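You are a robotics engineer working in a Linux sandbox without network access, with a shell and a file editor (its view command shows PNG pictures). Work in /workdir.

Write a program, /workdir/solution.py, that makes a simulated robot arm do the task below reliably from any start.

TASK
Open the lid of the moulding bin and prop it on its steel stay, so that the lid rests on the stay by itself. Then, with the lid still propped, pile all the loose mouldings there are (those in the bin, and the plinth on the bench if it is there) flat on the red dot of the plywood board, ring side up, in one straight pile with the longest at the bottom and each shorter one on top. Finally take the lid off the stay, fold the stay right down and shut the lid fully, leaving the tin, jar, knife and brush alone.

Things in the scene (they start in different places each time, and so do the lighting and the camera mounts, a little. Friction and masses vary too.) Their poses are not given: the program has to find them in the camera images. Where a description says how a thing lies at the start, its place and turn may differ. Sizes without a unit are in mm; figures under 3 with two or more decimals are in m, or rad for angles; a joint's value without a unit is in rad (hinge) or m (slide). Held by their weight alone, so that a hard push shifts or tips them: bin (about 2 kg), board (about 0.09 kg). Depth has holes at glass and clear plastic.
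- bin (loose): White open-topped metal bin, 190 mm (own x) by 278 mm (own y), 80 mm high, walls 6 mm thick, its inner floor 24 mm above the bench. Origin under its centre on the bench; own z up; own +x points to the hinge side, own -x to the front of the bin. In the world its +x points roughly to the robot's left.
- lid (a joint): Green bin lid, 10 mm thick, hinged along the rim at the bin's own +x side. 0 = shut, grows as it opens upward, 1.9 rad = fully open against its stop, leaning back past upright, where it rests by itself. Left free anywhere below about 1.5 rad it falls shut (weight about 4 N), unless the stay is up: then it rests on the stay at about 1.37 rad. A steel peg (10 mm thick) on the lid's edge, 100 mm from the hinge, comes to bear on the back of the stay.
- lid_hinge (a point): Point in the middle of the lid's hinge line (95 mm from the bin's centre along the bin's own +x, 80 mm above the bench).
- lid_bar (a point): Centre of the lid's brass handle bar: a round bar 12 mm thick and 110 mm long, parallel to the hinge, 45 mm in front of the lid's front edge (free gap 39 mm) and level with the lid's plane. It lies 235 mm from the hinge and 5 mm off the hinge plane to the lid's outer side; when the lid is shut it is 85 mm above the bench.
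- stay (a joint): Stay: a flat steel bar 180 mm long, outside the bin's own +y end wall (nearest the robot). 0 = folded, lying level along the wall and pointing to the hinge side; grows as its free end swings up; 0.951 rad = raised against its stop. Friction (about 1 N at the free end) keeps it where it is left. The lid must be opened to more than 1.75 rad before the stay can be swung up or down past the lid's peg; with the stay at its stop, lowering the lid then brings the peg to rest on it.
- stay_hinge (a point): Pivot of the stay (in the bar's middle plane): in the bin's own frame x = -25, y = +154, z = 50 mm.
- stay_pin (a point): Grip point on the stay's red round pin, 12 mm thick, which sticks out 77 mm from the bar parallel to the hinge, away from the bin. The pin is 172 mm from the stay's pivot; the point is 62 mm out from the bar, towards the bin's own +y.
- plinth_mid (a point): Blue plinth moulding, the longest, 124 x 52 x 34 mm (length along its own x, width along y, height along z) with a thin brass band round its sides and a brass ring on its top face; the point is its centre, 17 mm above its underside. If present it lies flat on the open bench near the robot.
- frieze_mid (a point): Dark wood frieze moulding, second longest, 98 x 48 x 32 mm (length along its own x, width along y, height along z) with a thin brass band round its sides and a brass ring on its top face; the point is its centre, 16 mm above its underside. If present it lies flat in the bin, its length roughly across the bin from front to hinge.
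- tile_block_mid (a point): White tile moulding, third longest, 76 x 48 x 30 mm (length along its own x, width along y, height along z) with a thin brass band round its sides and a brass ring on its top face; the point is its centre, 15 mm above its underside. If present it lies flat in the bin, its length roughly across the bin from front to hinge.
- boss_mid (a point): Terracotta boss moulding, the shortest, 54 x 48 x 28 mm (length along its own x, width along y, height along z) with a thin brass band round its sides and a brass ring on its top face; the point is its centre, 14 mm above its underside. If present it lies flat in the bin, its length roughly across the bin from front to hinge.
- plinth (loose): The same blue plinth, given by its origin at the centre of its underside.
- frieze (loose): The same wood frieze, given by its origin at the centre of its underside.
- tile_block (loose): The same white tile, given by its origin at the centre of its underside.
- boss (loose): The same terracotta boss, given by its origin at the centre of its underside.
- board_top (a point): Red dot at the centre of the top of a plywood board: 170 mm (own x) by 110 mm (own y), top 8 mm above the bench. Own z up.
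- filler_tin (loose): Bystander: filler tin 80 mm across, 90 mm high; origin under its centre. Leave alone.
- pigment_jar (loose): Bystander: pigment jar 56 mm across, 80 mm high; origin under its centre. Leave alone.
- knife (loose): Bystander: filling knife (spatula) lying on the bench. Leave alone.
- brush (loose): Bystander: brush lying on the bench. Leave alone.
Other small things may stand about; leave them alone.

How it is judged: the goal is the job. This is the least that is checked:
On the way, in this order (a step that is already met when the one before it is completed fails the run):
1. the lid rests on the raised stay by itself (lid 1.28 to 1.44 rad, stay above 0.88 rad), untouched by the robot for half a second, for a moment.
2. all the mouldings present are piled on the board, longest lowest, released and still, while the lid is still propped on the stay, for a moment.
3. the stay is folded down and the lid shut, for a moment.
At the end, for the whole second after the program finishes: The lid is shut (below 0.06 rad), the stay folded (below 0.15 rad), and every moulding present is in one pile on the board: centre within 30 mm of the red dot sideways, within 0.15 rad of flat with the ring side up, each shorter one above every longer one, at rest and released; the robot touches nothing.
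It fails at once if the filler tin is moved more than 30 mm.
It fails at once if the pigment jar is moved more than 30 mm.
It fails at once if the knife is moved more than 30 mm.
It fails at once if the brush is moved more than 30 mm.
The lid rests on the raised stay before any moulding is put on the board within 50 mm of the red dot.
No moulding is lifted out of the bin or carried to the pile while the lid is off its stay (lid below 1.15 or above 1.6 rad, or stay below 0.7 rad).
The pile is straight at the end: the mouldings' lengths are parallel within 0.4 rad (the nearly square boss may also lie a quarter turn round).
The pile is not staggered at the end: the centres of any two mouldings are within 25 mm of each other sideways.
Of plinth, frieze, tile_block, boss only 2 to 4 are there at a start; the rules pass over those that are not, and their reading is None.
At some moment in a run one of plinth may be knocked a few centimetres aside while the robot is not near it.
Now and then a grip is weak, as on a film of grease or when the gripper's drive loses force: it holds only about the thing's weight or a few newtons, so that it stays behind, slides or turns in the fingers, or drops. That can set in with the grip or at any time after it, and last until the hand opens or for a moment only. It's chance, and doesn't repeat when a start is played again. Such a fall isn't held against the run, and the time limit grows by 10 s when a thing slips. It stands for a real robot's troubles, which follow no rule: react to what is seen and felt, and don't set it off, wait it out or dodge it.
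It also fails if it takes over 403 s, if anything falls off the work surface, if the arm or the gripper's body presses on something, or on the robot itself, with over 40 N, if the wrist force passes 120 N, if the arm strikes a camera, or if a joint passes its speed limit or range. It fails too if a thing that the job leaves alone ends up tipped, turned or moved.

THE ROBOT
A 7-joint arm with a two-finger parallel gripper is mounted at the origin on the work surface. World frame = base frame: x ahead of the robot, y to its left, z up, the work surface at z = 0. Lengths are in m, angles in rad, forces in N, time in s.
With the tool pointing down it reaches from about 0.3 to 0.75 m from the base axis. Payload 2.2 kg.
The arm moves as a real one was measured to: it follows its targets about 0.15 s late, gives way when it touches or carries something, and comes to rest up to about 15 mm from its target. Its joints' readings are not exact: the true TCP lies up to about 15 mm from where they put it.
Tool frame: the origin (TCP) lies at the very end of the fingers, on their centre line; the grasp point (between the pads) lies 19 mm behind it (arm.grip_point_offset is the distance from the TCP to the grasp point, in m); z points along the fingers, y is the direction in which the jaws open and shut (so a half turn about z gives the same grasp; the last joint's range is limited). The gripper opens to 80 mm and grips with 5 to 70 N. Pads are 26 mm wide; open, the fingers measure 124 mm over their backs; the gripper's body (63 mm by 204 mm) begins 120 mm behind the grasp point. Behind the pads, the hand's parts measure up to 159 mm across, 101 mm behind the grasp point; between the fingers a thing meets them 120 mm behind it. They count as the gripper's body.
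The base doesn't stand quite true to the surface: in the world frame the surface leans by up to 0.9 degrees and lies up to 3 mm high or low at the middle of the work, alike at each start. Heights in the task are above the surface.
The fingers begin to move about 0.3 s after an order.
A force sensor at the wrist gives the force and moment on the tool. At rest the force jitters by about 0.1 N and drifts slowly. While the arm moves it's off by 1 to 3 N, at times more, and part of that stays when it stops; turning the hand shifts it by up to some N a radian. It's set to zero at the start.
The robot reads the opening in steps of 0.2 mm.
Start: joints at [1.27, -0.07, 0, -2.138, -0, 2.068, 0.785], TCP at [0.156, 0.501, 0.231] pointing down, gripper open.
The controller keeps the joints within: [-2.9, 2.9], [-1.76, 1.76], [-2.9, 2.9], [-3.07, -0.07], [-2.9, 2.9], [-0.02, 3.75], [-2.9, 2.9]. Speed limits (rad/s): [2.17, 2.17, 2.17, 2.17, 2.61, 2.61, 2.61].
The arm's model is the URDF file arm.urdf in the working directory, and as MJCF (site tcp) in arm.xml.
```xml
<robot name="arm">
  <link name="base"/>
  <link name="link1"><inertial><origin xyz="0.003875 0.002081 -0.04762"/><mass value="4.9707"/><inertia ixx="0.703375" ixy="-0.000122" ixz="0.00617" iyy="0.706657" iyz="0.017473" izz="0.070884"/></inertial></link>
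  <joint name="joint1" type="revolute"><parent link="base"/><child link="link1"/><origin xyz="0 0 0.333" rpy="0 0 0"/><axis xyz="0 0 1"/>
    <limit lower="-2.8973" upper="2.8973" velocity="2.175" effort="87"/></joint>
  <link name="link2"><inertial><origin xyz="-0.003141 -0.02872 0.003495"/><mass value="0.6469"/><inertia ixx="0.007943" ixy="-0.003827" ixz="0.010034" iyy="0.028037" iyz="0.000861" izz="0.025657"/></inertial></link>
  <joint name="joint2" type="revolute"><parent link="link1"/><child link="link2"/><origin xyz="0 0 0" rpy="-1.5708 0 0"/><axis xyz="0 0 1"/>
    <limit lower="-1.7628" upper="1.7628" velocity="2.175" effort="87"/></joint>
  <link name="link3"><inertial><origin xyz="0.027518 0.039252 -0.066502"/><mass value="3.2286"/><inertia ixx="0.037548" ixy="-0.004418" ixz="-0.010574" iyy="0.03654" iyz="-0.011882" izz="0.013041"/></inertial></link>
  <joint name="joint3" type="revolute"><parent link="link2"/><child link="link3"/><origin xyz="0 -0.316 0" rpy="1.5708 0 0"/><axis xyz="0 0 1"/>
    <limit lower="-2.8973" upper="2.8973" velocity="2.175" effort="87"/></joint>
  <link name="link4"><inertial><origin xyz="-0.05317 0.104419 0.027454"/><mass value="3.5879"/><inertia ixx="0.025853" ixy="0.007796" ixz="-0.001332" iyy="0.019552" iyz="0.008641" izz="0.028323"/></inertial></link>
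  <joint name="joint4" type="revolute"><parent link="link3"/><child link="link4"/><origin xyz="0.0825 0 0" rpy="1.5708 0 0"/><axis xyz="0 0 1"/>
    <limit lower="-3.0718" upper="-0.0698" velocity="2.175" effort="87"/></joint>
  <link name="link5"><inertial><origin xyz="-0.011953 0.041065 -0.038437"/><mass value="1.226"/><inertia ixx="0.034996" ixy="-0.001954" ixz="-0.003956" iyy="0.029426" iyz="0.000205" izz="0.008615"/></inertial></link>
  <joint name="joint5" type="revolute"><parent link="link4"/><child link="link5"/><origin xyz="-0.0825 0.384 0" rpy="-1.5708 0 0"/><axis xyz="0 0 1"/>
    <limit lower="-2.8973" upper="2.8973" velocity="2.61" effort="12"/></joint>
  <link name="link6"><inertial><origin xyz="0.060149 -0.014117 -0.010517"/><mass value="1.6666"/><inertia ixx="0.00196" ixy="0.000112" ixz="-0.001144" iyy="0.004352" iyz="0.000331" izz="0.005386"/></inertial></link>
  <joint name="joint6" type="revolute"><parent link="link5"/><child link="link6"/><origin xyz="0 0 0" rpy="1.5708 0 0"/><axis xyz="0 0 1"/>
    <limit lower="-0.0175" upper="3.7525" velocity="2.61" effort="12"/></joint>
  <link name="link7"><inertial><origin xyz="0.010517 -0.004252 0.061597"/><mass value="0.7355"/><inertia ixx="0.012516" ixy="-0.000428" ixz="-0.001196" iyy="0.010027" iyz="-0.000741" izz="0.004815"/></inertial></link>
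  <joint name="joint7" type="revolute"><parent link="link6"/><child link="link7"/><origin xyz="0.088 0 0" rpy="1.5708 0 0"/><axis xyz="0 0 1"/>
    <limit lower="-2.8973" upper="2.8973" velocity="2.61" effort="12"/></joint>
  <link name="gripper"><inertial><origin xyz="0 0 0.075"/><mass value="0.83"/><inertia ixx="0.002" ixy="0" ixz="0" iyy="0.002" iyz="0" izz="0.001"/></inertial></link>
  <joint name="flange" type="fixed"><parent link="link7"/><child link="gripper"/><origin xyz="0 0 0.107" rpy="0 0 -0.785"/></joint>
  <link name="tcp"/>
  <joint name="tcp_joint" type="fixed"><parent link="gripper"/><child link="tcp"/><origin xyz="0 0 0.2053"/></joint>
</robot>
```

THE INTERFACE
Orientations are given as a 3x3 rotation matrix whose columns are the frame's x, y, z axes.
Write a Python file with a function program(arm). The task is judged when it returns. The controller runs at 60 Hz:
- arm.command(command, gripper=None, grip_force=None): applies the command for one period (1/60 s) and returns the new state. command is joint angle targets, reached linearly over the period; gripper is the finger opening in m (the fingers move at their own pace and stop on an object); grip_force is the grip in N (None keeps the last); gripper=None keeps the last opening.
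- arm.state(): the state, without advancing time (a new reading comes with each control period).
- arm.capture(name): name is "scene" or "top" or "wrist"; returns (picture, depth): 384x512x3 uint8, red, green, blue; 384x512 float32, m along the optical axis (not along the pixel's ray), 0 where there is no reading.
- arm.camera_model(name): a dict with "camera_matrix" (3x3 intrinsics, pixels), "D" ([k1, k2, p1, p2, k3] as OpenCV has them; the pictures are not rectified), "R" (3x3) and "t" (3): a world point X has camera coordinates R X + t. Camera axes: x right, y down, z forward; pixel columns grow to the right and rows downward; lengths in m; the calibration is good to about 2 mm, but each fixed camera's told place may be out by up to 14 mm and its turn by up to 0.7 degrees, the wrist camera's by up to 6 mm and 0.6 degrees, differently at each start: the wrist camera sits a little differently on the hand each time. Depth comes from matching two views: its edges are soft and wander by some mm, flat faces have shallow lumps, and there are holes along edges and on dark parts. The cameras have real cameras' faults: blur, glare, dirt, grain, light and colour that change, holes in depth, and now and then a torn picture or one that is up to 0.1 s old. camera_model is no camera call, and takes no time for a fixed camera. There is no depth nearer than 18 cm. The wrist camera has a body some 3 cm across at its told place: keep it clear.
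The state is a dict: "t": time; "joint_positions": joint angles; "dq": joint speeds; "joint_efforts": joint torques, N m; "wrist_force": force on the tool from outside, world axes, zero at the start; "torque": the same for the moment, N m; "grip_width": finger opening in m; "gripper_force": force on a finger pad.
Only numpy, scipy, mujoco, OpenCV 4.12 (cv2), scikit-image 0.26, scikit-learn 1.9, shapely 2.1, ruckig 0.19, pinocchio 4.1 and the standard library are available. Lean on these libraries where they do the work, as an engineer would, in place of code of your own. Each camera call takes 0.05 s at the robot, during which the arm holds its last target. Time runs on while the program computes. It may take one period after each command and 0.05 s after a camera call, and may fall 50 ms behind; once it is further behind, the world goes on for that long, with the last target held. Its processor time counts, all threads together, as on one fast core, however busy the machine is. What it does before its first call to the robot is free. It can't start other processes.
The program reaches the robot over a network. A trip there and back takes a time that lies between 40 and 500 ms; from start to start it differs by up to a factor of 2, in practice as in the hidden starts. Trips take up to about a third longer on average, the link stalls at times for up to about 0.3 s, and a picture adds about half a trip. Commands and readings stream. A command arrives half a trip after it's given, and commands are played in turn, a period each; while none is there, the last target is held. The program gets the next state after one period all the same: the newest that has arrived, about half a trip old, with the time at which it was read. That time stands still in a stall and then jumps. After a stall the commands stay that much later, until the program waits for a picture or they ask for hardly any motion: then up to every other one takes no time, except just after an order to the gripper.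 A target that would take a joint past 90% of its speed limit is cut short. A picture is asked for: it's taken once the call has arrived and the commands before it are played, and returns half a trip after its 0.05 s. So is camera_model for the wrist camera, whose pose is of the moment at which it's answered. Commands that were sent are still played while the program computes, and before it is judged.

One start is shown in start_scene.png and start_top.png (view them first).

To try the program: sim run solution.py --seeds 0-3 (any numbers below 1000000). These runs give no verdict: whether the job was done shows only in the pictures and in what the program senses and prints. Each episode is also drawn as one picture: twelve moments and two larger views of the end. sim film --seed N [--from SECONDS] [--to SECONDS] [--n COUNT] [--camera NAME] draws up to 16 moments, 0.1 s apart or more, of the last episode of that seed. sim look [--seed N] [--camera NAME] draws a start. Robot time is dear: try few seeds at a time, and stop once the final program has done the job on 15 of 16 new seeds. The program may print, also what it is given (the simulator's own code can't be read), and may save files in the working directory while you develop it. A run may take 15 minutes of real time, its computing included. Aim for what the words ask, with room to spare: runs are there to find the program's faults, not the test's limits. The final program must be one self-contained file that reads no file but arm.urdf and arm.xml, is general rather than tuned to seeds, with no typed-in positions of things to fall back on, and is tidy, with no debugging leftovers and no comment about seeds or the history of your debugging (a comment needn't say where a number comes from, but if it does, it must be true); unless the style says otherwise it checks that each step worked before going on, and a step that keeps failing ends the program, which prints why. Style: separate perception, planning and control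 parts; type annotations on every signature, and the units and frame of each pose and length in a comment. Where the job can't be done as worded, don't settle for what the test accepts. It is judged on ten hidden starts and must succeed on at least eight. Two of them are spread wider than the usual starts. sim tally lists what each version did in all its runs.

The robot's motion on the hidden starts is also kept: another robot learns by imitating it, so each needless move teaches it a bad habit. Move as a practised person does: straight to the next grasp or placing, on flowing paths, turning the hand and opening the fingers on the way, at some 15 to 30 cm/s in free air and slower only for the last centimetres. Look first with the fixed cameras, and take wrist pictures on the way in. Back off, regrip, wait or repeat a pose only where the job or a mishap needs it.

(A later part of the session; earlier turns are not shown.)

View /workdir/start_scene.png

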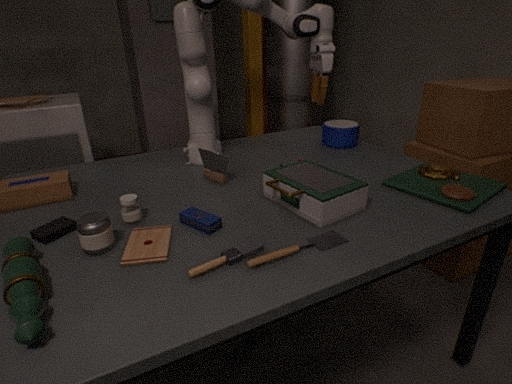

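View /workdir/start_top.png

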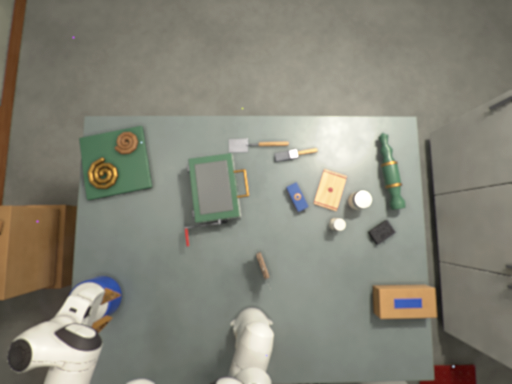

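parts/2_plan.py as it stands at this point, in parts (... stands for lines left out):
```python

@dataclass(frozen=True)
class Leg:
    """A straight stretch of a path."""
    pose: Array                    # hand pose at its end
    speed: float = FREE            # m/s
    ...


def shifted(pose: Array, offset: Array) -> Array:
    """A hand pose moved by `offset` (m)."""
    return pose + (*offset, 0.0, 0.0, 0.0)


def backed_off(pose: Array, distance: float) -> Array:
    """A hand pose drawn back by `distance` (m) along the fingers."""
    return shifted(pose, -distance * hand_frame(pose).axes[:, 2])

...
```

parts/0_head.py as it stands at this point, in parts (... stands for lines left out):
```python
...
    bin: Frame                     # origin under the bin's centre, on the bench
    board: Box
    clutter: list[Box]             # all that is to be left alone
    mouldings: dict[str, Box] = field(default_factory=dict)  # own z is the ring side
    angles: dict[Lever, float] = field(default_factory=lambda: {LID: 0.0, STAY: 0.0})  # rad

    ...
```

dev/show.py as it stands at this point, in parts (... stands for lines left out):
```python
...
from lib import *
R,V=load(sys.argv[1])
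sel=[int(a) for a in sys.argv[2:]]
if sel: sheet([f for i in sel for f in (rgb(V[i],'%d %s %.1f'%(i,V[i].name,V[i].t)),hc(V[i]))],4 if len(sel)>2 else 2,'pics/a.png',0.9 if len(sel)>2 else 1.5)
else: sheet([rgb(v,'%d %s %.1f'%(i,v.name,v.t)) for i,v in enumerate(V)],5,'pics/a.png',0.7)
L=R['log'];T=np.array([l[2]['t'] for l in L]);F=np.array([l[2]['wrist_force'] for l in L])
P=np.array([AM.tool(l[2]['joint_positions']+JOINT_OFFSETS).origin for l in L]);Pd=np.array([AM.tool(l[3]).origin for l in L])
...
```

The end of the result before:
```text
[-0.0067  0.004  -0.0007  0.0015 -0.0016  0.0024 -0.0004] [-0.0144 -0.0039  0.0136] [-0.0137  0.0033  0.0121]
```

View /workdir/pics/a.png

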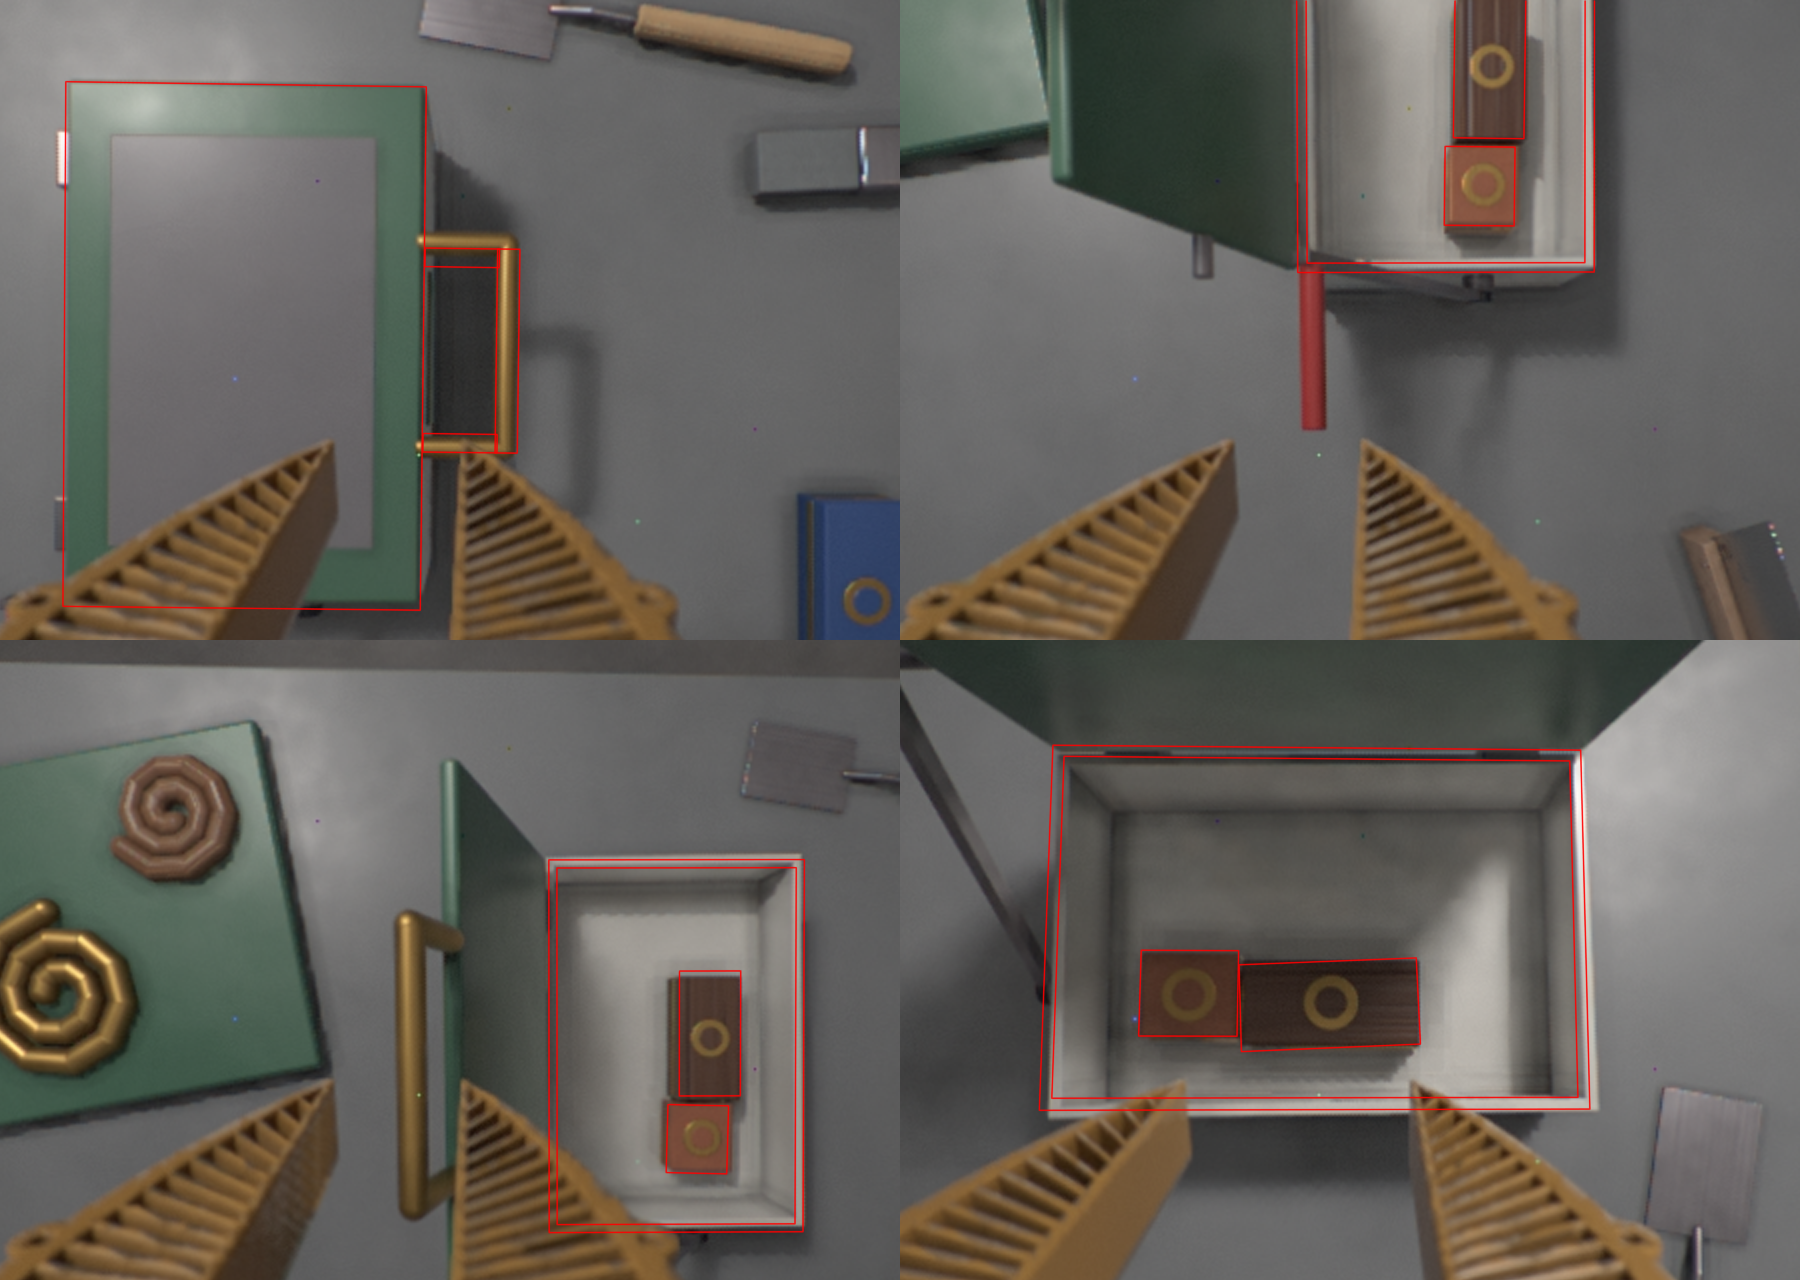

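```bash
cd /workdir; python3 - <<'E'
s=open('parts/1_perc.py').read()
s=s.replace('''SHUT_BIN: Outline = [(0.0, 0.0, *BIN_SIZE[:2]), (-0.140, 0.0, 0.012, 0.110),
                     (-0.115, 0.050, 0.040, 0.010), (-0.115, -0.050, 0.040, 0.010)]''','''SHUT_BIN: Outline = [(0.0, 0.0, 0.190, 0.274), (-0.140, 0.0, 0.012, 0.120),  # the lid and its handle
                     (-0.115, 0.055, 0.040, 0.010), (-0.115, -0.055, 0.040, 0.010)]''')
s=s.replace('''    for gate in (0.015, 0.006, 0.002):''','''    for gate in (0.02, 0.008, 0.003):''')
a=s.index('def find_clutter');b=s.index('def flat_faces')
s=s[:a]+'''def find_clutter(views: Sequence[View], known: Sequence[Box]) -> list[Box]:
    """Boxes round whatever stands within the arm's reach in fixed views, apart from the `known`."""
    spots = []  # m: world x and y, and height
    for view in views:
        height = cv2.medianBlur(np.nan_to_num(view.height), 3)
        steady = cv2.morphologyEx(np.nan_to_num(view.depth), cv2.MORPH_GRADIENT, np.ones((2, 2), np.uint8)) < 0.03
        radius = np.hypot(view.points[..., 0], view.points[..., 1])
        standing = steady & (height > 0.015) & (height < 0.16) & (radius > 0.17) & (radius < 0.95)
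        standing &= view.points[..., 0] > 0
        for box in known:
            standing[standing] = box.distance(view.points[standing]) > 0.02
        spots.append(np.column_stack([view.points[standing][:, :2], height[standing]]))
    spots = np.vstack(spots)
    cells = tuple(np.floor((spots[:, :2] + 1.0) / 0.008).astype(int).T)
    counts = np.zeros((250, 250), int)
    np.add.at(counts, cells, 1)
    labels = ndimage.label(counts >= 2, np.ones((3, 3)))[0][cells]
    boxes = []
    for label in np.nonzero(np.bincount(labels) >= 25)[0]:
        if label:
            blob = spots[labels == label]
            centre, size, degrees = cv2.minAreaRect(np.ascontiguousarray(blob[:, :2]))
            top = float(blob[:, 2].max())
            boxes.append(Box(views[0].level(centre, top / 2, np.radians(degrees)), (*np.add(size, 0.006), top)))
    return boxes


'''+s[b:]
s=s.replace('''def flat_faces(view: View, ignore: Sequence[Box]) -> Iterator[tuple[Frame, float]]:
    """Flat faces that look upward in a wrist view: a frame on each (z its normal), and its warmth."""''','''def flat_faces(view: View, region: Box, ignore: Sequence[Box]) -> Iterator[tuple[Frame, float]]:
    """Flat faces that look upward in a region of a wrist view: for each its warmth, and a frame
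    with z along its normal and x along one of its edges."""''')
s=s.replace('''    rows, columns = np.nonzero(upward)
    for box in ignore:
        own = box.distance(points[rows, columns]) < 0.004
        upward[rows[own], columns[own]] = False
        rows, columns = rows[~own], columns[~own]
''','''    upward[upward] = region.distance(points[upward]) < 0
    for box in ignore:
        upward[upward] = box.distance(points[upward]) > 0.004
''')
s=s.replace('''            yield plane_frame(spots[layer].mean(axis=0), normal), float(np.median(warmth[layer]))
''','''            face = plane_frame(spots[layer].mean(axis=0), normal)
            degrees = cv2.minAreaRect(face.to_own(spots[layer])[:, :2].astype(np.float32))[2]
            yield float(np.median(warmth[layer])), face.moved(turn=np.radians(degrees))
''').replace("Iterator[tuple[Frame, float]]","Iterator[tuple[float, Frame]]")
a=s.index('def find_mouldings');b=s.index('def ring_contrast')
s=s[:a]+'''def find_mouldings(view: View, region: Box, ignore: Sequence[Box], supports: Sequence[float]) -> dict[str, Box]:
    """The mouldings in a region of a wrist view, whichever face is up, taken to have the ring
    side up if they lie flat. `supports` are the heights (m) that they are likely to lie on."""
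    found: dict[str, tuple[float, Box]] = {}
    for warmth, face in flat_faces(view, region, ignore):
        offset = smoothed(view.above(face), 3)
        evidence = votes(np.abs(offset) < 0.0013, np.isfinite(offset))
        height = view.level(face.origin).to_own(face.origin)[2]
        names = [name for name, (low, high) in WARMTH.items() if low < warmth < high]
        best = (0.0, "", 0, face, [])
        for turns in ((0.0, np.pi / 2), HALF_TURN):
            for up, name in product(range(3), names):
                size = np.roll(MOULDINGS[name], -up - 1)  # m: the face's length and width, then the height
                outline = [(0.0, 0.0, size[0], size[1])]
                pose, score = match_outline(view, evidence, Grid(face, 0.09, 0.003), outline, turns, 0.008)
                score += 0.3 * (np.min(np.abs(height - size[2] - np.array(supports))) < 0.0016)
                if score > best[0]:
                    best = (score, name, up, pose, outline)
            if not 0.5 < best[0] < 0.9:
                break
        score, name, up, pose, outline = best
        if score > found.get(name, (0.68,))[0]:
            pose = refine_outline(view, evidence, pose, outline, 0.001).moved((0, 0, -MOULDINGS[name][up] / 2))
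            found[name] = score, Box(Frame(pose.origin, np.roll(pose.axes, up + 1, axis=1)), MOULDINGS[name])
    return {name: box for name, (_, box) in found.items()}


'''+s[b:]
open('parts/1_perc.py','w').write(s)

s=open('parts/3_ctrl.py').read()
s=s.replace('''    BLEND = np.hanning(32)[1:-1] / np.hanning(32).sum()  # weights of the last poses, a period apart

''','').replace('self.BLEND','BLEND')
s=s.replace('''        tool = self.model.tool(self.joints)
        yaw, pitch, roll = Rotation.from_matrix(tool.axes).as_euler("ZYX")
        self.pose = hand_pose(tool.origin, yaw, -pitch, wrap(roll - np.pi))  # where the path ends
''','''        self.pose = pose_of(self.model.tool(self.joints))           # hand pose at the path's end
''')
s=s.replace('''        self.state = self.arm.command(self.command, self.opening, self.grip_force)
''','''        self.state = self.arm.command(self.command, self.opening, self.grip_force)
        self.force += 0.3 * (self.state["wrist_force"] - self.force)
''')
s=s.replace('''        self.way, self.sliding = np.zeros(7), np.zeros(7)
''','''        self.way, self.sliding = np.zeros(7), np.zeros(7)           # each joint's last way, -1 to 1
        self.force = np.zeros(3)                                    # N, smoothed wrist force
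''')
a=s.index('    def follow(');b=s.index('    def grip(')
s=s[:a]+'''    def follow(self, legs: Sequence[Leg], holding: float | None = None) -> bool:
        """Feed in `legs`; what comes next blends with their end. Stops and returns False if the
        hand meets more than a leg's force, or the fingers close past `holding` (m)."""
        unloaded = self.force.copy()
        for leg in legs:
            for pose in trace(self.pose, [leg]):
                self._step(pose)
                if np.linalg.norm(self.force - unloaded) > leg.force or self.width < (holding or -1.0):
                    return False
        return True

    def ease(self) -> None:
        """After a bump, return the path's end to where the hand was stopped."""
        self.follow([Leg(hand_pose(self.tool().origin, *self.pose[3:]), FREE, np.inf)])

    def settle(self) -> None:
        """Let the blend run out, so that the hand comes to rest at the path's end."""
        self.hold(len(BLEND) * PERIOD + 0.05)

'''+s[b:]
a=s.index('    def fixed(')
s=s[:a]+'''    def fixed(self, name: str) -> View:
        """A view from the "top" or the "scene" camera."""
        self.frames[name] = self.arm.capture(name)
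        return self.last(name)

    def last(self, name: str) -> View:
        """A fixed camera's latest picture, placed by the camera's present pose."""
        return View(*self.frames[name], self.lenses[name], self.poses[name])

    def correct(self, name: str, offset: Array) -> None:
        """Move a fixed camera's told place by `offset` (m)."""
        self.poses[name] = Frame(self.poses[name].origin + offset, self.poses[name].axes)

'''+s[s.index('    def wrist('):]
s=s.replace('''        self.bench: Array | None = None''','''        self.frames: dict[str, tuple[Array, Array]] = {}
        self.bench: Array | None = None''')
open('parts/3_ctrl.py','w').write(s)
E
cat > parts/2_plan.py <<'E'

# ----------------------------------------------------------------------------------------
# Planning
# ----------------------------------------------------------------------------------------
# A hand pose is an array: the TCP's world x, y, z (m), then yaw, tilt and roll (rad). With
# tilt and roll zero the fingers point down and tool x, the camera's side, points along yaw.
# Tilt swings the fingers towards the camera's side; roll swings them towards one jaw.

PERIOD = 1 / 60                                      # s
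BLEND = np.hanning(32)[1:-1] / np.hanning(32).sum()  # weights of poses a period apart; rounds corners
FREE, NEAR, FINE = 0.27, 0.16, 0.05                  # m/s: in free air, among things, the last centimetre
TURN_RATE = 1.1                                      # rad/s
REACH = (0.25, 0.69)                                 # m, comfortable distance from shoulder to wrist
ROD_DEPTH = 0.024                                    # m, from the fingertips back to a gripped rod
ROD_OPENING = 0.034                                  # m


@dataclass(frozen=True)
class Leg:
    """A straight stretch of a path."""
    pose: Array           # hand pose at its end
    speed: float = FREE   # m/s
    force: float = 20.0   # N, a larger change of the wrist force stops the path


def trace(start: Array, legs: Sequence[Leg]) -> Array:
    """The hand poses along `legs` from the pose `start`, a period apart."""
    poses = []
    for leg in legs:
        change = leg.pose - start
        duration = max(np.linalg.norm(change[:3]) / leg.speed, np.linalg.norm(change[3:]) / TURN_RATE)
        poses.append(np.linspace(start, leg.pose, max(1, round(duration / PERIOD)) + 1)[1:])
        start = leg.pose
    return np.vstack(poses)


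def hand_pose(position: Array, yaw: float, tilt: float = 0.0, roll: float = 0.0) -> Array:
    return np.array([*position, yaw, tilt, roll])


def hand_axes(poses: Array) -> Array:
    """The tool axes (columns) of one hand pose or of several."""
    return Rotation.from_euler("ZYX", poses[..., 3:] * (1, -1, 1) + (0, 0, np.pi)).as_matrix()


def hand_frame(pose: Array) -> Frame:
    return Frame(pose[:3], hand_axes(pose))


def pose_of(tool: Frame) -> Array:
    """The hand pose of a tool frame, with the yaw that is nearest the middle of the last joint's range."""
    axes, middle = tool.axes, np.arctan2(tool.origin[1], tool.origin[0]) + np.pi / 4
    return hand_pose(tool.origin, middle + wrap(tool.yaw - middle), np.arcsin(np.clip(axes[2, 0], -1, 1)),
                     np.arctan2(-axes[2, 1], -axes[2, 2]))


def shifted(pose: Array, offset: Array) -> Array:
    """A hand pose moved by `offset` (m)."""
    return pose + (*offset, 0.0, 0.0, 0.0)


def backed_off(pose: Array, distance: float) -> Array:
    """A hand pose drawn back by `distance` (m) along the fingers."""
    return shifted(pose, -distance * hand_axes(pose)[:, 2])


def wrist_frames(poses: Array) -> tuple[Array, Array]:
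    """Roughly, for each hand pose: the wrist's centre (m), and the axes there (columns: towards
    the last joint, towards the forearm's bulge, along the fingers)."""
    along = hand_axes(poses)[..., 2]
    last_joint = poses[:, :3] - 0.312 * along
    outward = last_joint * (1, 1, 0) / np.hypot(last_joint[:, :1], last_joint[:, 1:2])
    side = np.cross(outward - 0.6 * UP * (along[:, 2:] < -0.85), along)
    side /= np.linalg.norm(side, axis=1, keepdims=True)
    ahead = np.cross(along, side)
    return last_joint - 0.088 * ahead, np.stack([ahead, side, along], axis=-1)


def overreach(poses: Array) -> Array:
    """By how much (m) each hand pose is out of easy reach; a yaw past the last joint's range counts too."""
    stretch = np.linalg.norm(wrist_frames(poses)[0] - 0.333 * UP, axis=1)
    twist = np.abs(poses[:, 3] - np.arctan2(poses[:, 1], poses[:, 0]) - np.pi / 4)
    return np.maximum(np.maximum(stretch - REACH[1], REACH[0] - stretch), 0) + 0.1 * np.maximum(twist - 2.4, 0)


def box_points(xs: Iterable[float], ys: Iterable[float], zs: Iterable[float]) -> Array:
    return np.array(list(product(xs, ys, zs)))


def finger_points(opening: float) -> Array:
    """Points (m, tool frame) on the tapering fingers at an `opening` (m)."""
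    backs = np.concatenate([np.arange(0.0, 0.06, 0.006), (0.07, 0.085, 0.12)])  # m, from the tips
    thickness = np.interp(backs, (0.0, 0.04, 0.085), (0.002, 0.021, 0.040))
    profile = [*zip(thickness, backs), (0.0, 0.0), (0.0, 0.01), (0.0, 0.02)]
    return np.array([(x, side * (opening / 2 + out), -back) for out, back in profile
                     for side in (-1, 1) for x in (-PAD_HALF_WIDTH, PAD_HALF_WIDTH)])


RING = np.exp(1j * np.linspace(0, 2 * np.pi, 8, endpoint=False))
BODY_POINTS = np.vstack([  # m, tool frame: the gripper's body, the camera, the last link
    box_points((-0.03, 0.03), np.linspace(-0.102, 0.102, 9), (-0.139, -0.17)),
    box_points((-0.03, 0.03), (-0.095, 0.095), (-0.205,)),
    box_points((0.062, 0.100), (0.004, 0.042), (-0.167, -0.205)),
    [(0.05 * spoke.real, 0.05 * spoke.imag, z) for spoke in RING for z in (-0.23, -0.28)]])
WRIST_POINTS = np.array([  # m, in the axes of wrist_frames: the wrist with the forearm's bulge
    (radius * spoke.real, side, radius * spoke.imag) for spoke in RING[:5]
    for side, radius in ((-0.04, 0.05), (0.03, 0.05), (0.07, 0.05), (0.105, 0.05), (0.128, 0.03))])


def nearest(points: Array, obstacles: Sequence[Box]) -> Array:
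    """For each row of points (m), the least distance (m) to an obstacle, up to 0.04."""
    flat = points.reshape(-1, 3)
    low, high = flat.min(axis=0) - 0.04, flat.max(axis=0) + 0.04
    gaps = np.full(len(points), 0.04)
    for box in obstacles:
        extent = np.abs(box.frame.axes) @ box.size / 2
        if np.all(box.centre + extent > low) and np.all(box.centre - extent < high):
            gaps = np.minimum(gaps, box.distance(points).min(axis=1))
    return gaps


def tool_clearance(poses: Array, points: Array, obstacles: Sequence[Box]) -> Array:
    """For each hand pose, the distance (m) from tool-frame `points` (m) to the obstacles."""
    return nearest(points @ hand_axes(poses).transpose(0, 2, 1) + poses[:, None, :3], obstacles)


def arm_clearance(poses: Array, obstacles: Sequence[Box]) -> Array:
    """For each hand pose, the distance (m) from the gripper's body and the wrist to the obstacles."""
    centres, axes = wrist_frames(poses)
    return np.minimum(tool_clearance(poses, BODY_POINTS, obstacles),
                      nearest(WRIST_POINTS @ axes.transpose(0, 2, 1) + centres[:, None], obstacles))


def route(start: Array, goal: Array, scene: Scene, tips: Array, carried: str | None = None) -> list[Leg]:
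    """The shortest of some simple paths between two hand poses that keeps clear of things.

    `tips` are the points (m, tool frame) of the fingers and of the `carried` moulding.
    """
    obstacles = scene.obstacles(carried)

    def gaps(poses: Array) -> Array:
        return np.minimum(tool_clearance(poses, tips, obstacles), arm_clearance(poses, obstacles))

    ways = [[goal]]
    front, end = -scene.bin.axes[:, 0], scene.bin.axes[:, 1]
    for size in (0.02, 0.04, 0.07, 0.11, 0.16, 0.23):
        for share, side in product((0.15, 0.5, 0.85), (UP, front, end, UP + front, UP + end)):
            ways.append([shifted(start + share * (goal - start), size * side), goal])
        top = max(start[2], goal[2]) + size - 0.02
        ways.append([shifted(pose, (top - pose[2]) * UP) for pose in (start, goal)] + [goal])
    ways.sort(key=lambda way: np.linalg.norm(np.diff([start, *way], axis=0)[:, :3], axis=1).sum())

    ends, strain = gaps(np.array([start, goal])) - 0.002, overreach(np.array([start, goal])).max()
    best: tuple[float, list[Leg]] = (np.inf, [])
    for way in ways:
        legs = [Leg(pose) for pose in way]
        poses = ndimage.convolve1d(trace(start, legs), BLEND, axis=0, mode="nearest")[::5]
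        room = [gap + 0.2 * np.linalg.norm(poses[:, :3] - pose[:3], axis=1) for gap, pose in zip(ends, (start, goal))]
        lack = np.max(np.minimum(np.minimum(*room), 0.02) - gaps(poses))
        lack = max(lack, overreach(poses).max() - strain - 0.01)
        if lack < best[0]:
            best = (lack, legs)
        if lack <= 0:
            break
    return best[1]


def look_pose(target: Array, yaw: float, behind: float, above: float, tilt: float = 0.0) -> Array:
    """A hand pose `behind` and `above` (m) a target (m), from which the wrist camera sees it past
    the fingers. The hand tilts more if it would be out of reach."""
    poses = np.array([hand_pose(target - behind * heading(yaw) + above * UP, yaw, tilt + more)
                      for more in np.arange(0.0, 0.6, 0.1)])
    return poses[np.argmin(overreach(poses))]


@dataclass(frozen=True)
class RodGrasp:
    """How the hand holds a lever's rod. The rod turns between the pads as the lever swings."""
    bin: Frame
    lever: Lever
    tilt: float  # rad; also keeps the camera beside the open lid while at the stay
    lean: float  # rad, of the hand towards the hinge side at angle 0; none at the far stop

    def pose(self, angle: float) -> Array:
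        """The hand pose at the lever's `angle` (rad)."""
        rod = self.bin.moved(self.lever.rod(angle), self.lean * (1 - angle / self.lever.travel), "y")
        hand = rod.axes @ hand_axes(hand_pose(np.zeros(3), -np.pi / 2, self.tilt))
        return backed_off(pose_of(Frame(rod.origin, hand)), -ROD_DEPTH)

    def swing(self, start: float, end: float) -> list[Leg]:
        """The arc from `start` to `end` (rad), slow at its end."""
        return [Leg(self.pose(angle), NEAR + 0.02 if abs(end - angle) > 0.05 else FINE, 25.0)
                for angle in np.linspace(start, end, int(abs(end - start) / 0.04) + 2)[1:]]


def plan_rod_grasp(scene: Scene, lever: Lever, angles: Sequence[float]) -> RodGrasp:
    """The most upright grasp that stays in reach and clear of other things between two `angles` (rad)."""
    things = [*scene.clutter, *scene.mouldings.values()]

    def cost(grasp: RodGrasp) -> float:
        poses = np.array([grasp.pose(angle) for angle in np.linspace(*angles, 12)])
        gap = min(tool_clearance(poses, finger_points(ROD_OPENING), things).min(), arm_clearance(poses, things).min())
        strain = overreach(np.array([backed_off(poses[end], 0.06) for end in (0, -1)])).max()
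        return strain + max(0.012 - gap, 0) + 0.005 * (grasp.tilt + grasp.lean)

    leans = (0.0, 0.15, 0.3) if lever is LID else (0.0,)
    return min((RodGrasp(scene.bin, lever, tilt, lean) for tilt in (0.25, 0.4, 0.55, 0.7) for lean in leans), key=cost)


@dataclass(frozen=True)
class Grasp:
    """How the hand takes a moulding."""
    pose: Array       # hand pose as the fingers shut
    clear: Array      # hand pose on the way in and out, with the moulding clear of what is round it
    opening: float    # m, on the way in
    width: float      # m, of the moulding between the pads
    held: Box         # the moulding in the tool frame, once squared up by the pads

    def tips(self) -> Array:
        """Points (m, tool frame) on the shut fingers and the moulding."""
        corners = box_points((-0.5, -0.25, 0.0, 0.25, 0.5), (-0.5, 0.5), (-0.5, 0.5)) * self.held.size
        return np.vstack([finger_points(self.width), self.held.frame.to_world(corners)])

    def placing(self, frame: Frame) -> Array:
        """The hand pose that brings the moulding's own frame to `frame`."""
        axes = frame.axes @ self.held.frame.axes.T
        return pose_of(Frame(frame.origin - axes @ self.held.centre, axes))


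def plan_grasps(scene: Scene, name: str, yaw: float, tilts: Sequence[float]) -> list[Grasp]:
    """Grasps of a moulding, best first: the best for each side and each of `tilts` (rad).

    A grasp is better the deeper, the more upright, the nearer to `yaw` (rad), and the more room it
    has. In the bin the hand rolls a little, to fit between the front wall and the propped lid.
    """
    box, obstacles = scene.mouldings[name], scene.obstacles(name)
    inside = scene.in_bin(box.centre)
    way_out = 0.05 * UP
    if inside:
        way_out = (BIN_SIZE[2] + 0.028 + box.rise - scene.bin.to_own(box.centre)[2]) * UP - 0.016 * scene.bin.axes[:, 0]
    rolls = (0.0, 0.05, 0.1, 0.15, 0.22, 0.32, 0.45) if inside else (0.0,)
    depths = np.array([0.009, 0.005, 0.001, -0.002]) - max(box.rise - 0.04, 0)  # m, of the tips past the centre
    ranked = []
    for axis, side, tilt in product(range(3), (1, -1), tilts):
        jaws, width = side * box.frame.axes[:, axis], box.size[axis]
        if width > 0.06 or abs(jaws[2]) > 0.6:
            continue
        down = jaws * jaws[2] - UP
        down /= np.linalg.norm(down)
        square = Frame(box.centre, np.column_stack([np.cross(jaws, down), jaws, down])).moved(turn=tilt, axis="y")
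        turn = abs(pose_of(square).item(3) - yaw)
        outward = np.sign(jaws @ scene.bin.axes[:, 0])  # the sense of roll that leans the hand off the lid
        options = list(product(rolls, depths))
        poses = np.array([pose_of(square.moved((0, 0, depth - 0.01), -outward * roll, "x").moved((0, 0, 0.01)))
                          for roll, depth in options])
        if overreach(poses).min() > 0.025:
            continue
        clear = poses + (*way_out, 0.0, 0.0, -outward * 0.06 * inside)
        room = np.minimum(arm_clearance(poses, obstacles), arm_clearance(clear, obstacles))
        merit = (0.6 * np.minimum(room, 0.014) + 2 * np.minimum(room - 0.003, 0) - overreach(poses) - overreach(clear)
                 + np.array(options) @ (-0.012, 0.25) - 0.004 * abs(tilt) - 0.003 * turn - 0.003 * (axis != 1))
        choices = []
        for opening in np.minimum(width + np.array([0.008, 0.012, 0.022]), FULL_OPENING):
            gaps = tool_clearance(poses, finger_points(opening), obstacles)
            play = tool_clearance(poses, finger_points(opening), [box])
            gaps = np.minimum(gaps, play)
            merits = merit + np.minimum(gaps, 0.005) + np.minimum(gaps, 0) + 0.2 * np.minimum(gaps, 0.01)
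            choices.append((merits.max(), int(merits.argmax()), float(opening)))
        value, index, opening = max(choices)
        tool = square.moved((0, 0, options[index][1]))
        held = Box(Frame(tool.to_own(box.centre), tool.axes.T @ box.frame.axes), box.size)
        ranked.append((value, Grasp(poses[index], clear[index], opening, width, held)))
    return [grasp for value, grasp in sorted(ranked, key=lambda item: -item[0]) if value > -0.02]


def plan_placing(grasp: Grasp, frames: Sequence[Frame], obstacles: Sequence[Box]) -> tuple[float, Frame]:
    """Of the given poses for a held moulding, the one that is easiest for the hand; and its cost."""
    poses = np.array([grasp.placing(frame) for frame in frames])
    gaps = np.minimum(tool_clearance(poses, finger_points(grasp.width + 0.016), obstacles),
                      arm_clearance(poses, obstacles) - 0.01)
    costs = overreach(poses) + np.maximum(0.003 - gaps, 0) + 0.002 * np.abs(poses[:, 3] - grasp.pose[3])
    return float(costs.min()), frames[int(costs.argmin())]

E
cat > parts/4_job.py <<'E'

# ----------------------------------------------------------------------------------------
# The job
# ----------------------------------------------------------------------------------------

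LID_OPEN = 1.87         # rad, past the lid's balance and just short of its stop
PILE_TOLERANCE = 0.011  # m, sideways from the red dot
ATTEMPTS = 4


class Job:
    """Does the task step by step, looking after each step and repeating one that failed."""

    def __init__(self, arm: Any) -> None:
        self.control = Controller(arm)
        self.cameras = Cameras(arm, self.control)
        self.retreat: list[Leg] = []            # the way out of the last contact; starts the next move
        self.last_look: tuple[Array, View] | None = None
        self.pile: list[str] = []               # the mouldings seen to be in place, lowest first
        self.scene = self.survey()

    def run(self) -> None:
        self.prop_lid()
        self.build_pile()
        self.shut_bin()

    def say(self, message: str) -> None:
        print(f"{self.control.state['t']:6.1f} s  {message}")

    # ---- moving and looking

    def move(self, goal: Array, opening: float, then: Sequence[Leg] = ()) -> bool:
        """Leave the last contact, go empty-handed to the hand pose `goal` while the fingers go to
        `opening` (m), and on along `then`. False if the hand bumped into something."""
        control, retreat = self.control, self.retreat
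        legs = route(retreat[-1].pose if retreat else control.pose, goal, self.scene, finger_points(opening))
        self.retreat, self.last_look = [], None
        control.follow(retreat)
        control.opening = opening
        if control.follow([*legs, *then]):
            return True
        self.say("the hand bumped into something")
        control.ease()
        control.settle()
        self.retreat = [Leg(backed_off(control.pose, 0.05), NEAR, np.inf)]
        return False

    def look(self, pose: Array, opening: float | None = None) -> View:
        """A wrist view from a hand pose."""
        if self.last_look is None or not np.allclose(self.last_look[0], pose, atol=0.03):
            self.move(pose, opening or self.control.opening)
            self.last_look = (pose, self.cameras.wrist())
        return self.last_look[1]

    def survey(self) -> Scene:
        """Find the things with the fixed cameras, and the bin more exactly on the way to its handle."""
        cameras = self.cameras
        for _ in range(ATTEMPTS):
            rough = {name: find_bin(cameras.fixed(name)) for name in ("top", "scene")}
            rough = {name: pose for name, pose in rough.items() if pose is not None}
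            if rough:
                break
        else:
            raise Failure("the fixed cameras do not show the bin")
        pose = next(iter(rough.values()))
        self.control.opening = ROD_OPENING
        self.control.follow([Leg(look_pose(pose.to_world((-0.09, 0, LID_TOP)), pose.yaw - np.pi / 2, 0.075, 0.13, 0.25))])
        for _ in range(ATTEMPTS):
            exact = find_bin(cameras.wrist(), pose)
            if exact is not None:
                break
        else:
            raise Failure("the wrist camera does not show the bin")
        for name, pose in rough.items():
            cameras.correct(name, exact.origin - pose.origin)

        views = [cameras.last(name) for name in ("top", "scene")]
        for _ in range(ATTEMPTS):
            board, score = self.best_of(views, find_board)
            if score > 0.4:
                break
            views = [cameras.fixed(name) for name in ("top", "scene")]
        else:
            raise Failure("the fixed cameras do not show the board")
        plinth, score = self.best_of(views, find_plinth)
        mouldings = {"plinth": plinth} if score > 0.35 else {}
        shut_bin = Box(exact.moved((-0.025, 0.0, 0.045)), (0.25, BIN_SIZE[1] + 0.02, 0.09))
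        stay = Box(exact.moved((0.06, 0.19, 0.03)), (0.2, 0.09, 0.06))
        return Scene(exact, board, find_clutter(views, [shut_bin, stay, board, *mouldings.values()]), mouldings)

    @staticmethod
    def best_of(views: Sequence[View], finder: Callable[[View], tuple[Box, float]]) -> tuple[Box, float]:
        """What `finder` finds in the first view if it is sure of it, else in the best view."""
        first = finder(views[0])
        return first if first[1] > 0.52 else max([first, *map(finder, views[1:])], key=lambda found: found[1])

    def read_bin(self, view: View) -> None:
        """Update the lid's angle from a wrist view, and the bin's pose if it has been shifted."""
        scene = self.scene
        angle = find_lid(view, scene.bin, 0.008)
        if angle is None:
            angle = find_lid(self.cameras.fixed("scene"), scene.bin, 0.015)
        if angle is None:
            raise Failure("no camera shows the lid")
        pose = (find_bin(view, scene.bin) or scene.bin) if angle < 0.2 else track_bin(view, scene.bin)
        ends = [(0.0, side * BIN_SIZE[1] / 2, 0.0) for side in (-1, 1)]
        shift = np.linalg.norm(pose.to_world(ends) - scene.bin.to_world(ends), axis=1).max()
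        if shift > 0.006:
            self.say(f"the bin has shifted by {shift * 1000:.0f} mm")
            scene.bin = pose
            angle = find_lid(view, pose, 0.008) or angle
        rest = min((0.0, LID_PROPPED, LID.travel), key=lambda rest: abs(rest - angle))
        scene.angles[LID] = rest if abs(rest - angle) < 0.09 else angle

    # ---- the lid and the stay

    def swing(self, lever: Lever, target: float) -> bool:
        """Grip a lever, swing it to `target` (rad) and let go. False if it was lost on the way."""
        control, start = self.control, self.scene.angles[lever]
        grasp = plan_rod_grasp(self.scene, lever, (start, target))
        pose, arc = grasp.pose(start), grasp.swing(start, target)
        if not self.move(backed_off(pose, 0.06), ROD_OPENING,
                         [Leg(backed_off(pose, 0.012), NEAR, 12.0), Leg(pose, FINE, 12.0)]):
            return False
        held = ROD_RADIUS < control.grip(15.0) < 3 * ROD_RADIUS and control.follow(arc, ROD_RADIUS)
        if held:
            self.scene.angles[lever] = target
        else:
            self.say(f"lost the {lever.name}")
            control.ease()
        control.release(ROD_OPENING)
        self.retreat = [Leg(backed_off(control.pose, 0.06), NEAR)]
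        return held

    def inspect_bin(self) -> View:
        """Look at the lid and into the bin from above its near end, between the open lid and the stay."""
        bin_pose = self.scene.bin
        view = self.look(look_pose(bin_pose.to_world((0.14, 0.0, 0.0)), bin_pose.yaw - np.pi / 2, 0.175, 0.32, 0.35))
        self.read_bin(view)
        return view

    def open_lid(self) -> View:
        """Open the lid fully; the view that shows it so."""
        for _ in range(ATTEMPTS):
            self.swing(LID, LID_OPEN)
            view = self.inspect_bin()
            if self.scene.angles[LID] > 1.78:
                return view
        raise Failure("the lid does not open")

    def set_stay(self, target: float) -> None:
        """Swing the stay to one of its stops, `target` (rad), with the lid open."""
        scene = self.scene
        for _ in range(ATTEMPTS):
            self.swing(STAY, target + (0.025 if target else -0.005))  # a little against the stop
            for distance in (0.12, 0.2):
                angle = find_stay(self.look(backed_off(self.control.pose, distance)), scene.bin)
                if angle is not None:
                    break
            else:
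                raise Failure("the wrist camera does not show the stay")
            scene.angles[STAY] = float(np.clip(angle, 0.0, STAY.travel))
            if abs(angle - target) < 0.05:
                return
        raise Failure("the stay does not reach its stop")

    def prop_lid(self) -> None:
        """Rest the lid on the stay, noting on the way which mouldings the bin holds."""
        scene = self.scene
        for _ in range(ATTEMPTS):
            if scene.angles[LID] < 1.78:
                self.count_mouldings(self.open_lid())
            if scene.angles[STAY] < STAY.travel - 0.05:
                self.set_stay(STAY.travel)
            lowered = self.swing(LID, LID_PROPPED - 0.01)
            if lowered and self.is_propped():
                self.say("the lid rests on the stay")
                return
            scene.angles[STAY] = self.inspect_stay()
            self.inspect_bin()
            if scene.angles[LID] == LID_PROPPED:
                return
        raise Failure("the lid does not rest on the stay")

    def inspect_stay(self) -> float:
        """The stay's angle (rad), seen from above its whole arc."""
        bin_pose = self.scene.bin
        pose = look_pose(bin_pose.to_world(STAY.rod(0.5)), bin_pose.yaw - np.pi / 2, 0.05, 0.17, 0.25)
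        angle = find_stay(self.look(pose), bin_pose)
        if angle is None:
            raise Failure("the wrist camera does not show the stay")
        return float(np.clip(angle, 0.0, STAY.travel))

    def is_propped(self) -> bool:
        """Whether the lid stays on the stay, seen on the way to the first moulding."""
        view = self.look_at(self.order()[0])
        angle = find_lid(view, self.scene.bin, 0.008)
        if angle is None:
            angle = find_lid(self.cameras.fixed("scene"), self.scene.bin, 0.015)
        return angle is not None and abs(angle - LID_PROPPED) < 0.13

    def shut_bin(self) -> None:
        """Take the lid off the stay, fold the stay and shut the lid."""
        scene = self.scene
        self.open_lid()
        self.set_stay(0.0)
        for _ in range(ATTEMPTS):
            if self.swing(LID, 0.0):
                pose = look_pose(scene.bin.to_world((-0.12, 0, LID_TOP)), scene.bin.yaw - np.pi / 2, 0.04, 0.11, 0.25)
                self.read_bin(self.look(pose))
            else:
                self.inspect_bin()
            if scene.angles[LID] == 0.0:
                self.say("the stay is folded and the lid shut")
                return
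        raise Failure("the lid does not shut")

    # ---- the mouldings

    def order(self) -> list[str]:
        """The mouldings that are present, longest first."""
        return [name for name in MOULDINGS if name in self.scene.mouldings]

    def pile_height(self, layers: int) -> float:
        """Height (m) of the top of the pile's lowest `layers`."""
        return BOARD_SIZE[2] + sum(MOULDINGS[name][2] for name in self.order()[:layers])

    def detect(self, view: View, region: Box) -> dict[str, Box]:
        """The mouldings in a region of a wrist view."""
        supports = [0.0, BIN_FLOOR, *(self.pile_height(layers) for layers in range(len(self.pile) + 1))]
        return find_mouldings(view, region, self.scene.fixtures(), supports)

    def count_mouldings(self, view: View) -> None:
        """Note the mouldings that a view of the open bin shows."""
        scene = self.scene
        inside = Box(scene.bin.moved((0, 0, 0.05)), np.subtract(BIN_SIZE, (0.012, 0.012, 0.03)))
        for _ in range(ATTEMPTS):
            scene.mouldings.update(self.detect(view, inside))
            if len(scene.mouldings) >= 2:
                self.say("mouldings: " + ", ".join(self.order()))
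                return
            view = self.cameras.wrist()
        raise Failure("fewer than two mouldings are to be seen")

    def look_at(self, name: str) -> View:
        """A wrist view of a moulding's last known place, from the way in to grasp it."""
        scene = self.scene
        box = scene.mouldings[name]
        yaw = scene.bin.yaw - np.pi / 2
        yaw += wrap(box.frame.yaw - yaw, np.pi)
        if scene.in_bin(box.centre):
            pose = look_pose(box.centre - 0.05 * scene.bin.axes[:, 0], yaw, box.size[0] / 2 - 0.005, 0.125, 0.1)
        else:
            pose = look_pose(box.centre, yaw, box.size[0] / 2 + 0.01, 0.125, 0.1)
        return self.look(pose, min(box.size[1] + 0.012, FULL_OPENING))

    def read_mouldings(self, view: View, name: str, reach: float) -> bool:
        """Update a moulding, and the board, from a wrist view of what lies within `reach` (m) of
        the moulding's last place. False if it is not there."""
        scene = self.scene
        board, score = find_board(view, scene.board)
        if score > 0.55:
            scene.board = board
        found = self.detect(view, Box(view.level(scene.mouldings[name].centre), (2 * reach, 2 * reach, 0.4)))
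        if name in found:
            scene.mouldings[name] = found[name]
        return name in found

    def locate(self, name: str) -> None:
        """Find a moulding with the wrist camera, where it was last or wherever it has fallen."""
        if self.read_mouldings(self.look_at(name), name, 0.13):
            return
        raise Failure(f"the {name} is nowhere to be seen")

    def transfer(self, name: str, grasp: Grasp, place: Frame) -> bool:
        """Pick a moulding up and put it down with its own frame at `place`. False if it was lost."""
        control, scene = self.control, self.scene
        pose, near = grasp.placing(place), backed_off(grasp.pose, 0.022)
        over = shifted(pose, 0.035 * UP)
        carry = [Leg(near, NEAR), Leg(grasp.clear, NEAR), *route(grasp.clear, over, scene, grasp.tips(), name),
                 Leg(shifted(pose, 0.012 * UP), NEAR, 12.0)]
        if not self.move(grasp.clear, grasp.opening, [Leg(near, NEAR, 12.0), Leg(grasp.pose, FINE, 12.0)]):
            return False
        least = grasp.width - 0.009
        gripped = least < control.grip(40.0) < grasp.width + 0.004
        if gripped and not (control.follow(carry, least) and control.follow([Leg(pose, FINE, 7.0)], least)):
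            control.ease()
        held = gripped and control.width > least
        if held:
            scene.mouldings[name] = Box(place, grasp.held.size)
        else:
            self.say(f"lost the {name}")
            if gripped and control.pose[2] > grasp.clear[2] - 0.02:
                tcp = control.tool().origin
                scene.mouldings[name] = Box(plane_frame(tcp * (1, 1, 0) + 0.02 * UP, UP, control.pose[3]), grasp.held.size)
        control.release(grasp.width + 0.016 if held else grasp.opening)
        self.retreat = [Leg(backed_off(control.pose, 0.04), NEAR)] if gripped else [Leg(near, NEAR), Leg(grasp.clear)]
        return held

    def is_piled(self, name: str) -> bool:
        """Whether a moulding, as last seen, lies flat on the dot at its own level of the pile."""
        box, board = self.scene.mouldings[name], self.scene.board
        offset = board.frame.moved((0, 0, -BOARD_SIZE[2] / 2)).to_own(box.centre)
        level = self.pile_height(self.order().index(name)) + box.size[2] / 2
        turn = wrap(box.frame.yaw - self.scene.mouldings[self.order()[0]].frame.yaw, np.pi / 2 if name == "boss" else np.pi)
        return bool(np.hypot(*offset[:2]) < PILE_TOLERANCE and abs(offset[2] - level) < 0.005
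                    and box.frame.axes[2, 2] > 0.995 and abs(turn) < 0.18)

    def add_to_pile(self, name: str) -> None:
        """Carry the next moulding to the pile, and see on the way out whether it lies right."""
        scene = self.scene
        self.locate(name)
        grasps = plan_grasps(scene, name, self.control.pose[3], (0.0, 0.2, 0.38))
        if not grasps:
            raise Failure(f"the {name} cannot be grasped where it lies")
        rise = self.pile_height(len(self.pile)) + MOULDINGS[name][2] / 2 - BOARD_SIZE[2] / 2
        places = [scene.board.frame.moved((0, 0, rise), turn) for turn in (0.0, np.pi)]
        place = plan_placing(grasps[0], places, scene.obstacles(name))[1]
        if not self.transfer(name, grasps[0], place):
            return
        box = scene.mouldings[name]
        view = self.look(look_pose(box.centre, self.control.pose[3], box.size[0] / 2 - 0.015, 0.105, 0.1))
        if self.read_mouldings(view, name, 0.1) and self.is_piled(name):
            self.pile.append(name)
            self.say(f"the {name} is on the pile")
        else:
            self.say(f"the {name} does not lie right")

    def build_pile(self) -> None:
        tries = dict.fromkeys(MOULDINGS, 0)
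        while len(self.pile) < len(self.order()):
            name = self.order()[len(self.pile)]
            tries[name] += 1
            if tries[name] > ATTEMPTS + 2:
                raise Failure(f"the {name} does not get onto the pile")
            self.add_to_pile(name)


def program(arm: Any) -> None:
    try:
        Job(arm).run()
    except Failure as failure:
        print(f"Giving up: {failure}.")
E
cat > dev/dbg.py <<'E'

_pg=plan_grasps
def plan_grasps(scene,name,yaw,tilts):
    g=_pg(scene,name,yaw,tilts)
    if g:
        b=scene.mouldings[name];o=scene.obstacles(name);p=np.array([g[0].pose,g[0].clear])
        print('   grasp',name,(1000*scene.bin.to_own(b.centre)).round(),'up',b.frame.axes[2].round(2),'ypr',g[0].pose[3:].round(2),'open',round(g[0].opening,3),'d',round(-1000*g[0].held.centre[2]),'arm',(1000*arm_clearance(p,o)).round(),'fing',(1000*tool_clearance(p,finger_points(g[0].opening),o)).round(),'over',(1000*overreach(p)).round())
    return g
_ip=Job.is_piled
def _ip2(s,name):
    r=_ip(s,name);b=s.scene.mouldings[name];print('   piled',name,(1000*s.scene.board.frame.to_own(b.centre)).round(1),round(wrap(b.frame.yaw-s.scene.board.frame.yaw,np.pi),3),r);return r
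Job.is_piled=_ip2
_ji=Job.run
def _run(s):
    try: _ji(s)
    finally: REC['clutter']=[(b.frame.origin,b.frame.axes,b.size) for b in s.scene.clutter]
Job.run=_run
E
sed -i 's#cat parts/\[0-3\]\*.py $1 dev/rec.py#cat parts/[0-4]*.py > solution.py; cat solution.py $1 dev/rec.py#' dev/go.sh
cat > dev/tp2.py <<'E'
import sys; sys.path.insert(0,'dev')
from lib import *
exec(open('dev/dbg.py').read(),S.__dict__)
def T(f,*a):
    t=time.process_time();r=f(*a);return r,round(time.process_time()-t,3)
ims=[]
for s in range(4,16):
    R,V=load(s);b=find_bin(V[3],find_bin(V[1]));vs=[]
    for i in(1,2):
        n,im,dep,_=R['shots'][i];vs.append(View(im,dep,V[i].lens,Frame(V[i].camera.origin+b.origin-find_bin(V[i]).origin,V[i].camera.axes)))
    bd,_=Job.best_of(vs,find_board);pl,sp=Job.best_of(vs,find_plinth);ms={'plinth':pl} if sp>.35 else {}
    cl,t=T(find_clutter,vs,[Box(b.moved((-0.025, 0.0, 0.045)), (0.25, BIN_SIZE[1] + 0.02, 0.09)),Box(b.moved((0.06, 0.19, 0.03)), (0.2, 0.09, 0.06)),bd,*ms.values()])
    im=rgb(vs[0])
    for x in cl+[bd,pl]: draw(im,vs[0],rect(x.frame,*x.size[:2],x.size[2]/2))
    ims.append(im[90:350,70:450])
    sc=Scene(b,bd,cl,ms);sc.angles[LID]=1.9
    m,t2=T(find_mouldings,V[4],Box(b.moved((0, 0, 0.05)), np.subtract(BIN_SIZE, (0.012, 0.012, 0.03))),sc.fixtures(),[0,.024,.008]);ms.update(m)
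    g,t3=T(plan_rod_grasp,sc,LID,(0,1.87));print(s,t,t2,t3,g.tilt,g.lean)
    sc.angles={LID:1.37,STAY:0.951}
    for n in ms:
        g,t=T(S.plan_grasps,sc,n,0,(0,.2,.38));g=g[0];pose=g.placing(plan_placing(g,[bd.frame.moved((0,0,0.05),a) for a in(0,np.pi)],sc.obstacles(n))[1])
        r,t2=T(route,g.clear,shifted(pose,0.035*UP),sc,g.tips(),n);print('      ',t,t2,len(r),(1000*b.to_own([g.clear[:3]]+[l.pose[:3] for l in r])).round().tolist())
sheet(ims,4,'pics/a.png',1.2)
E
python3 dev/tp2.py
```

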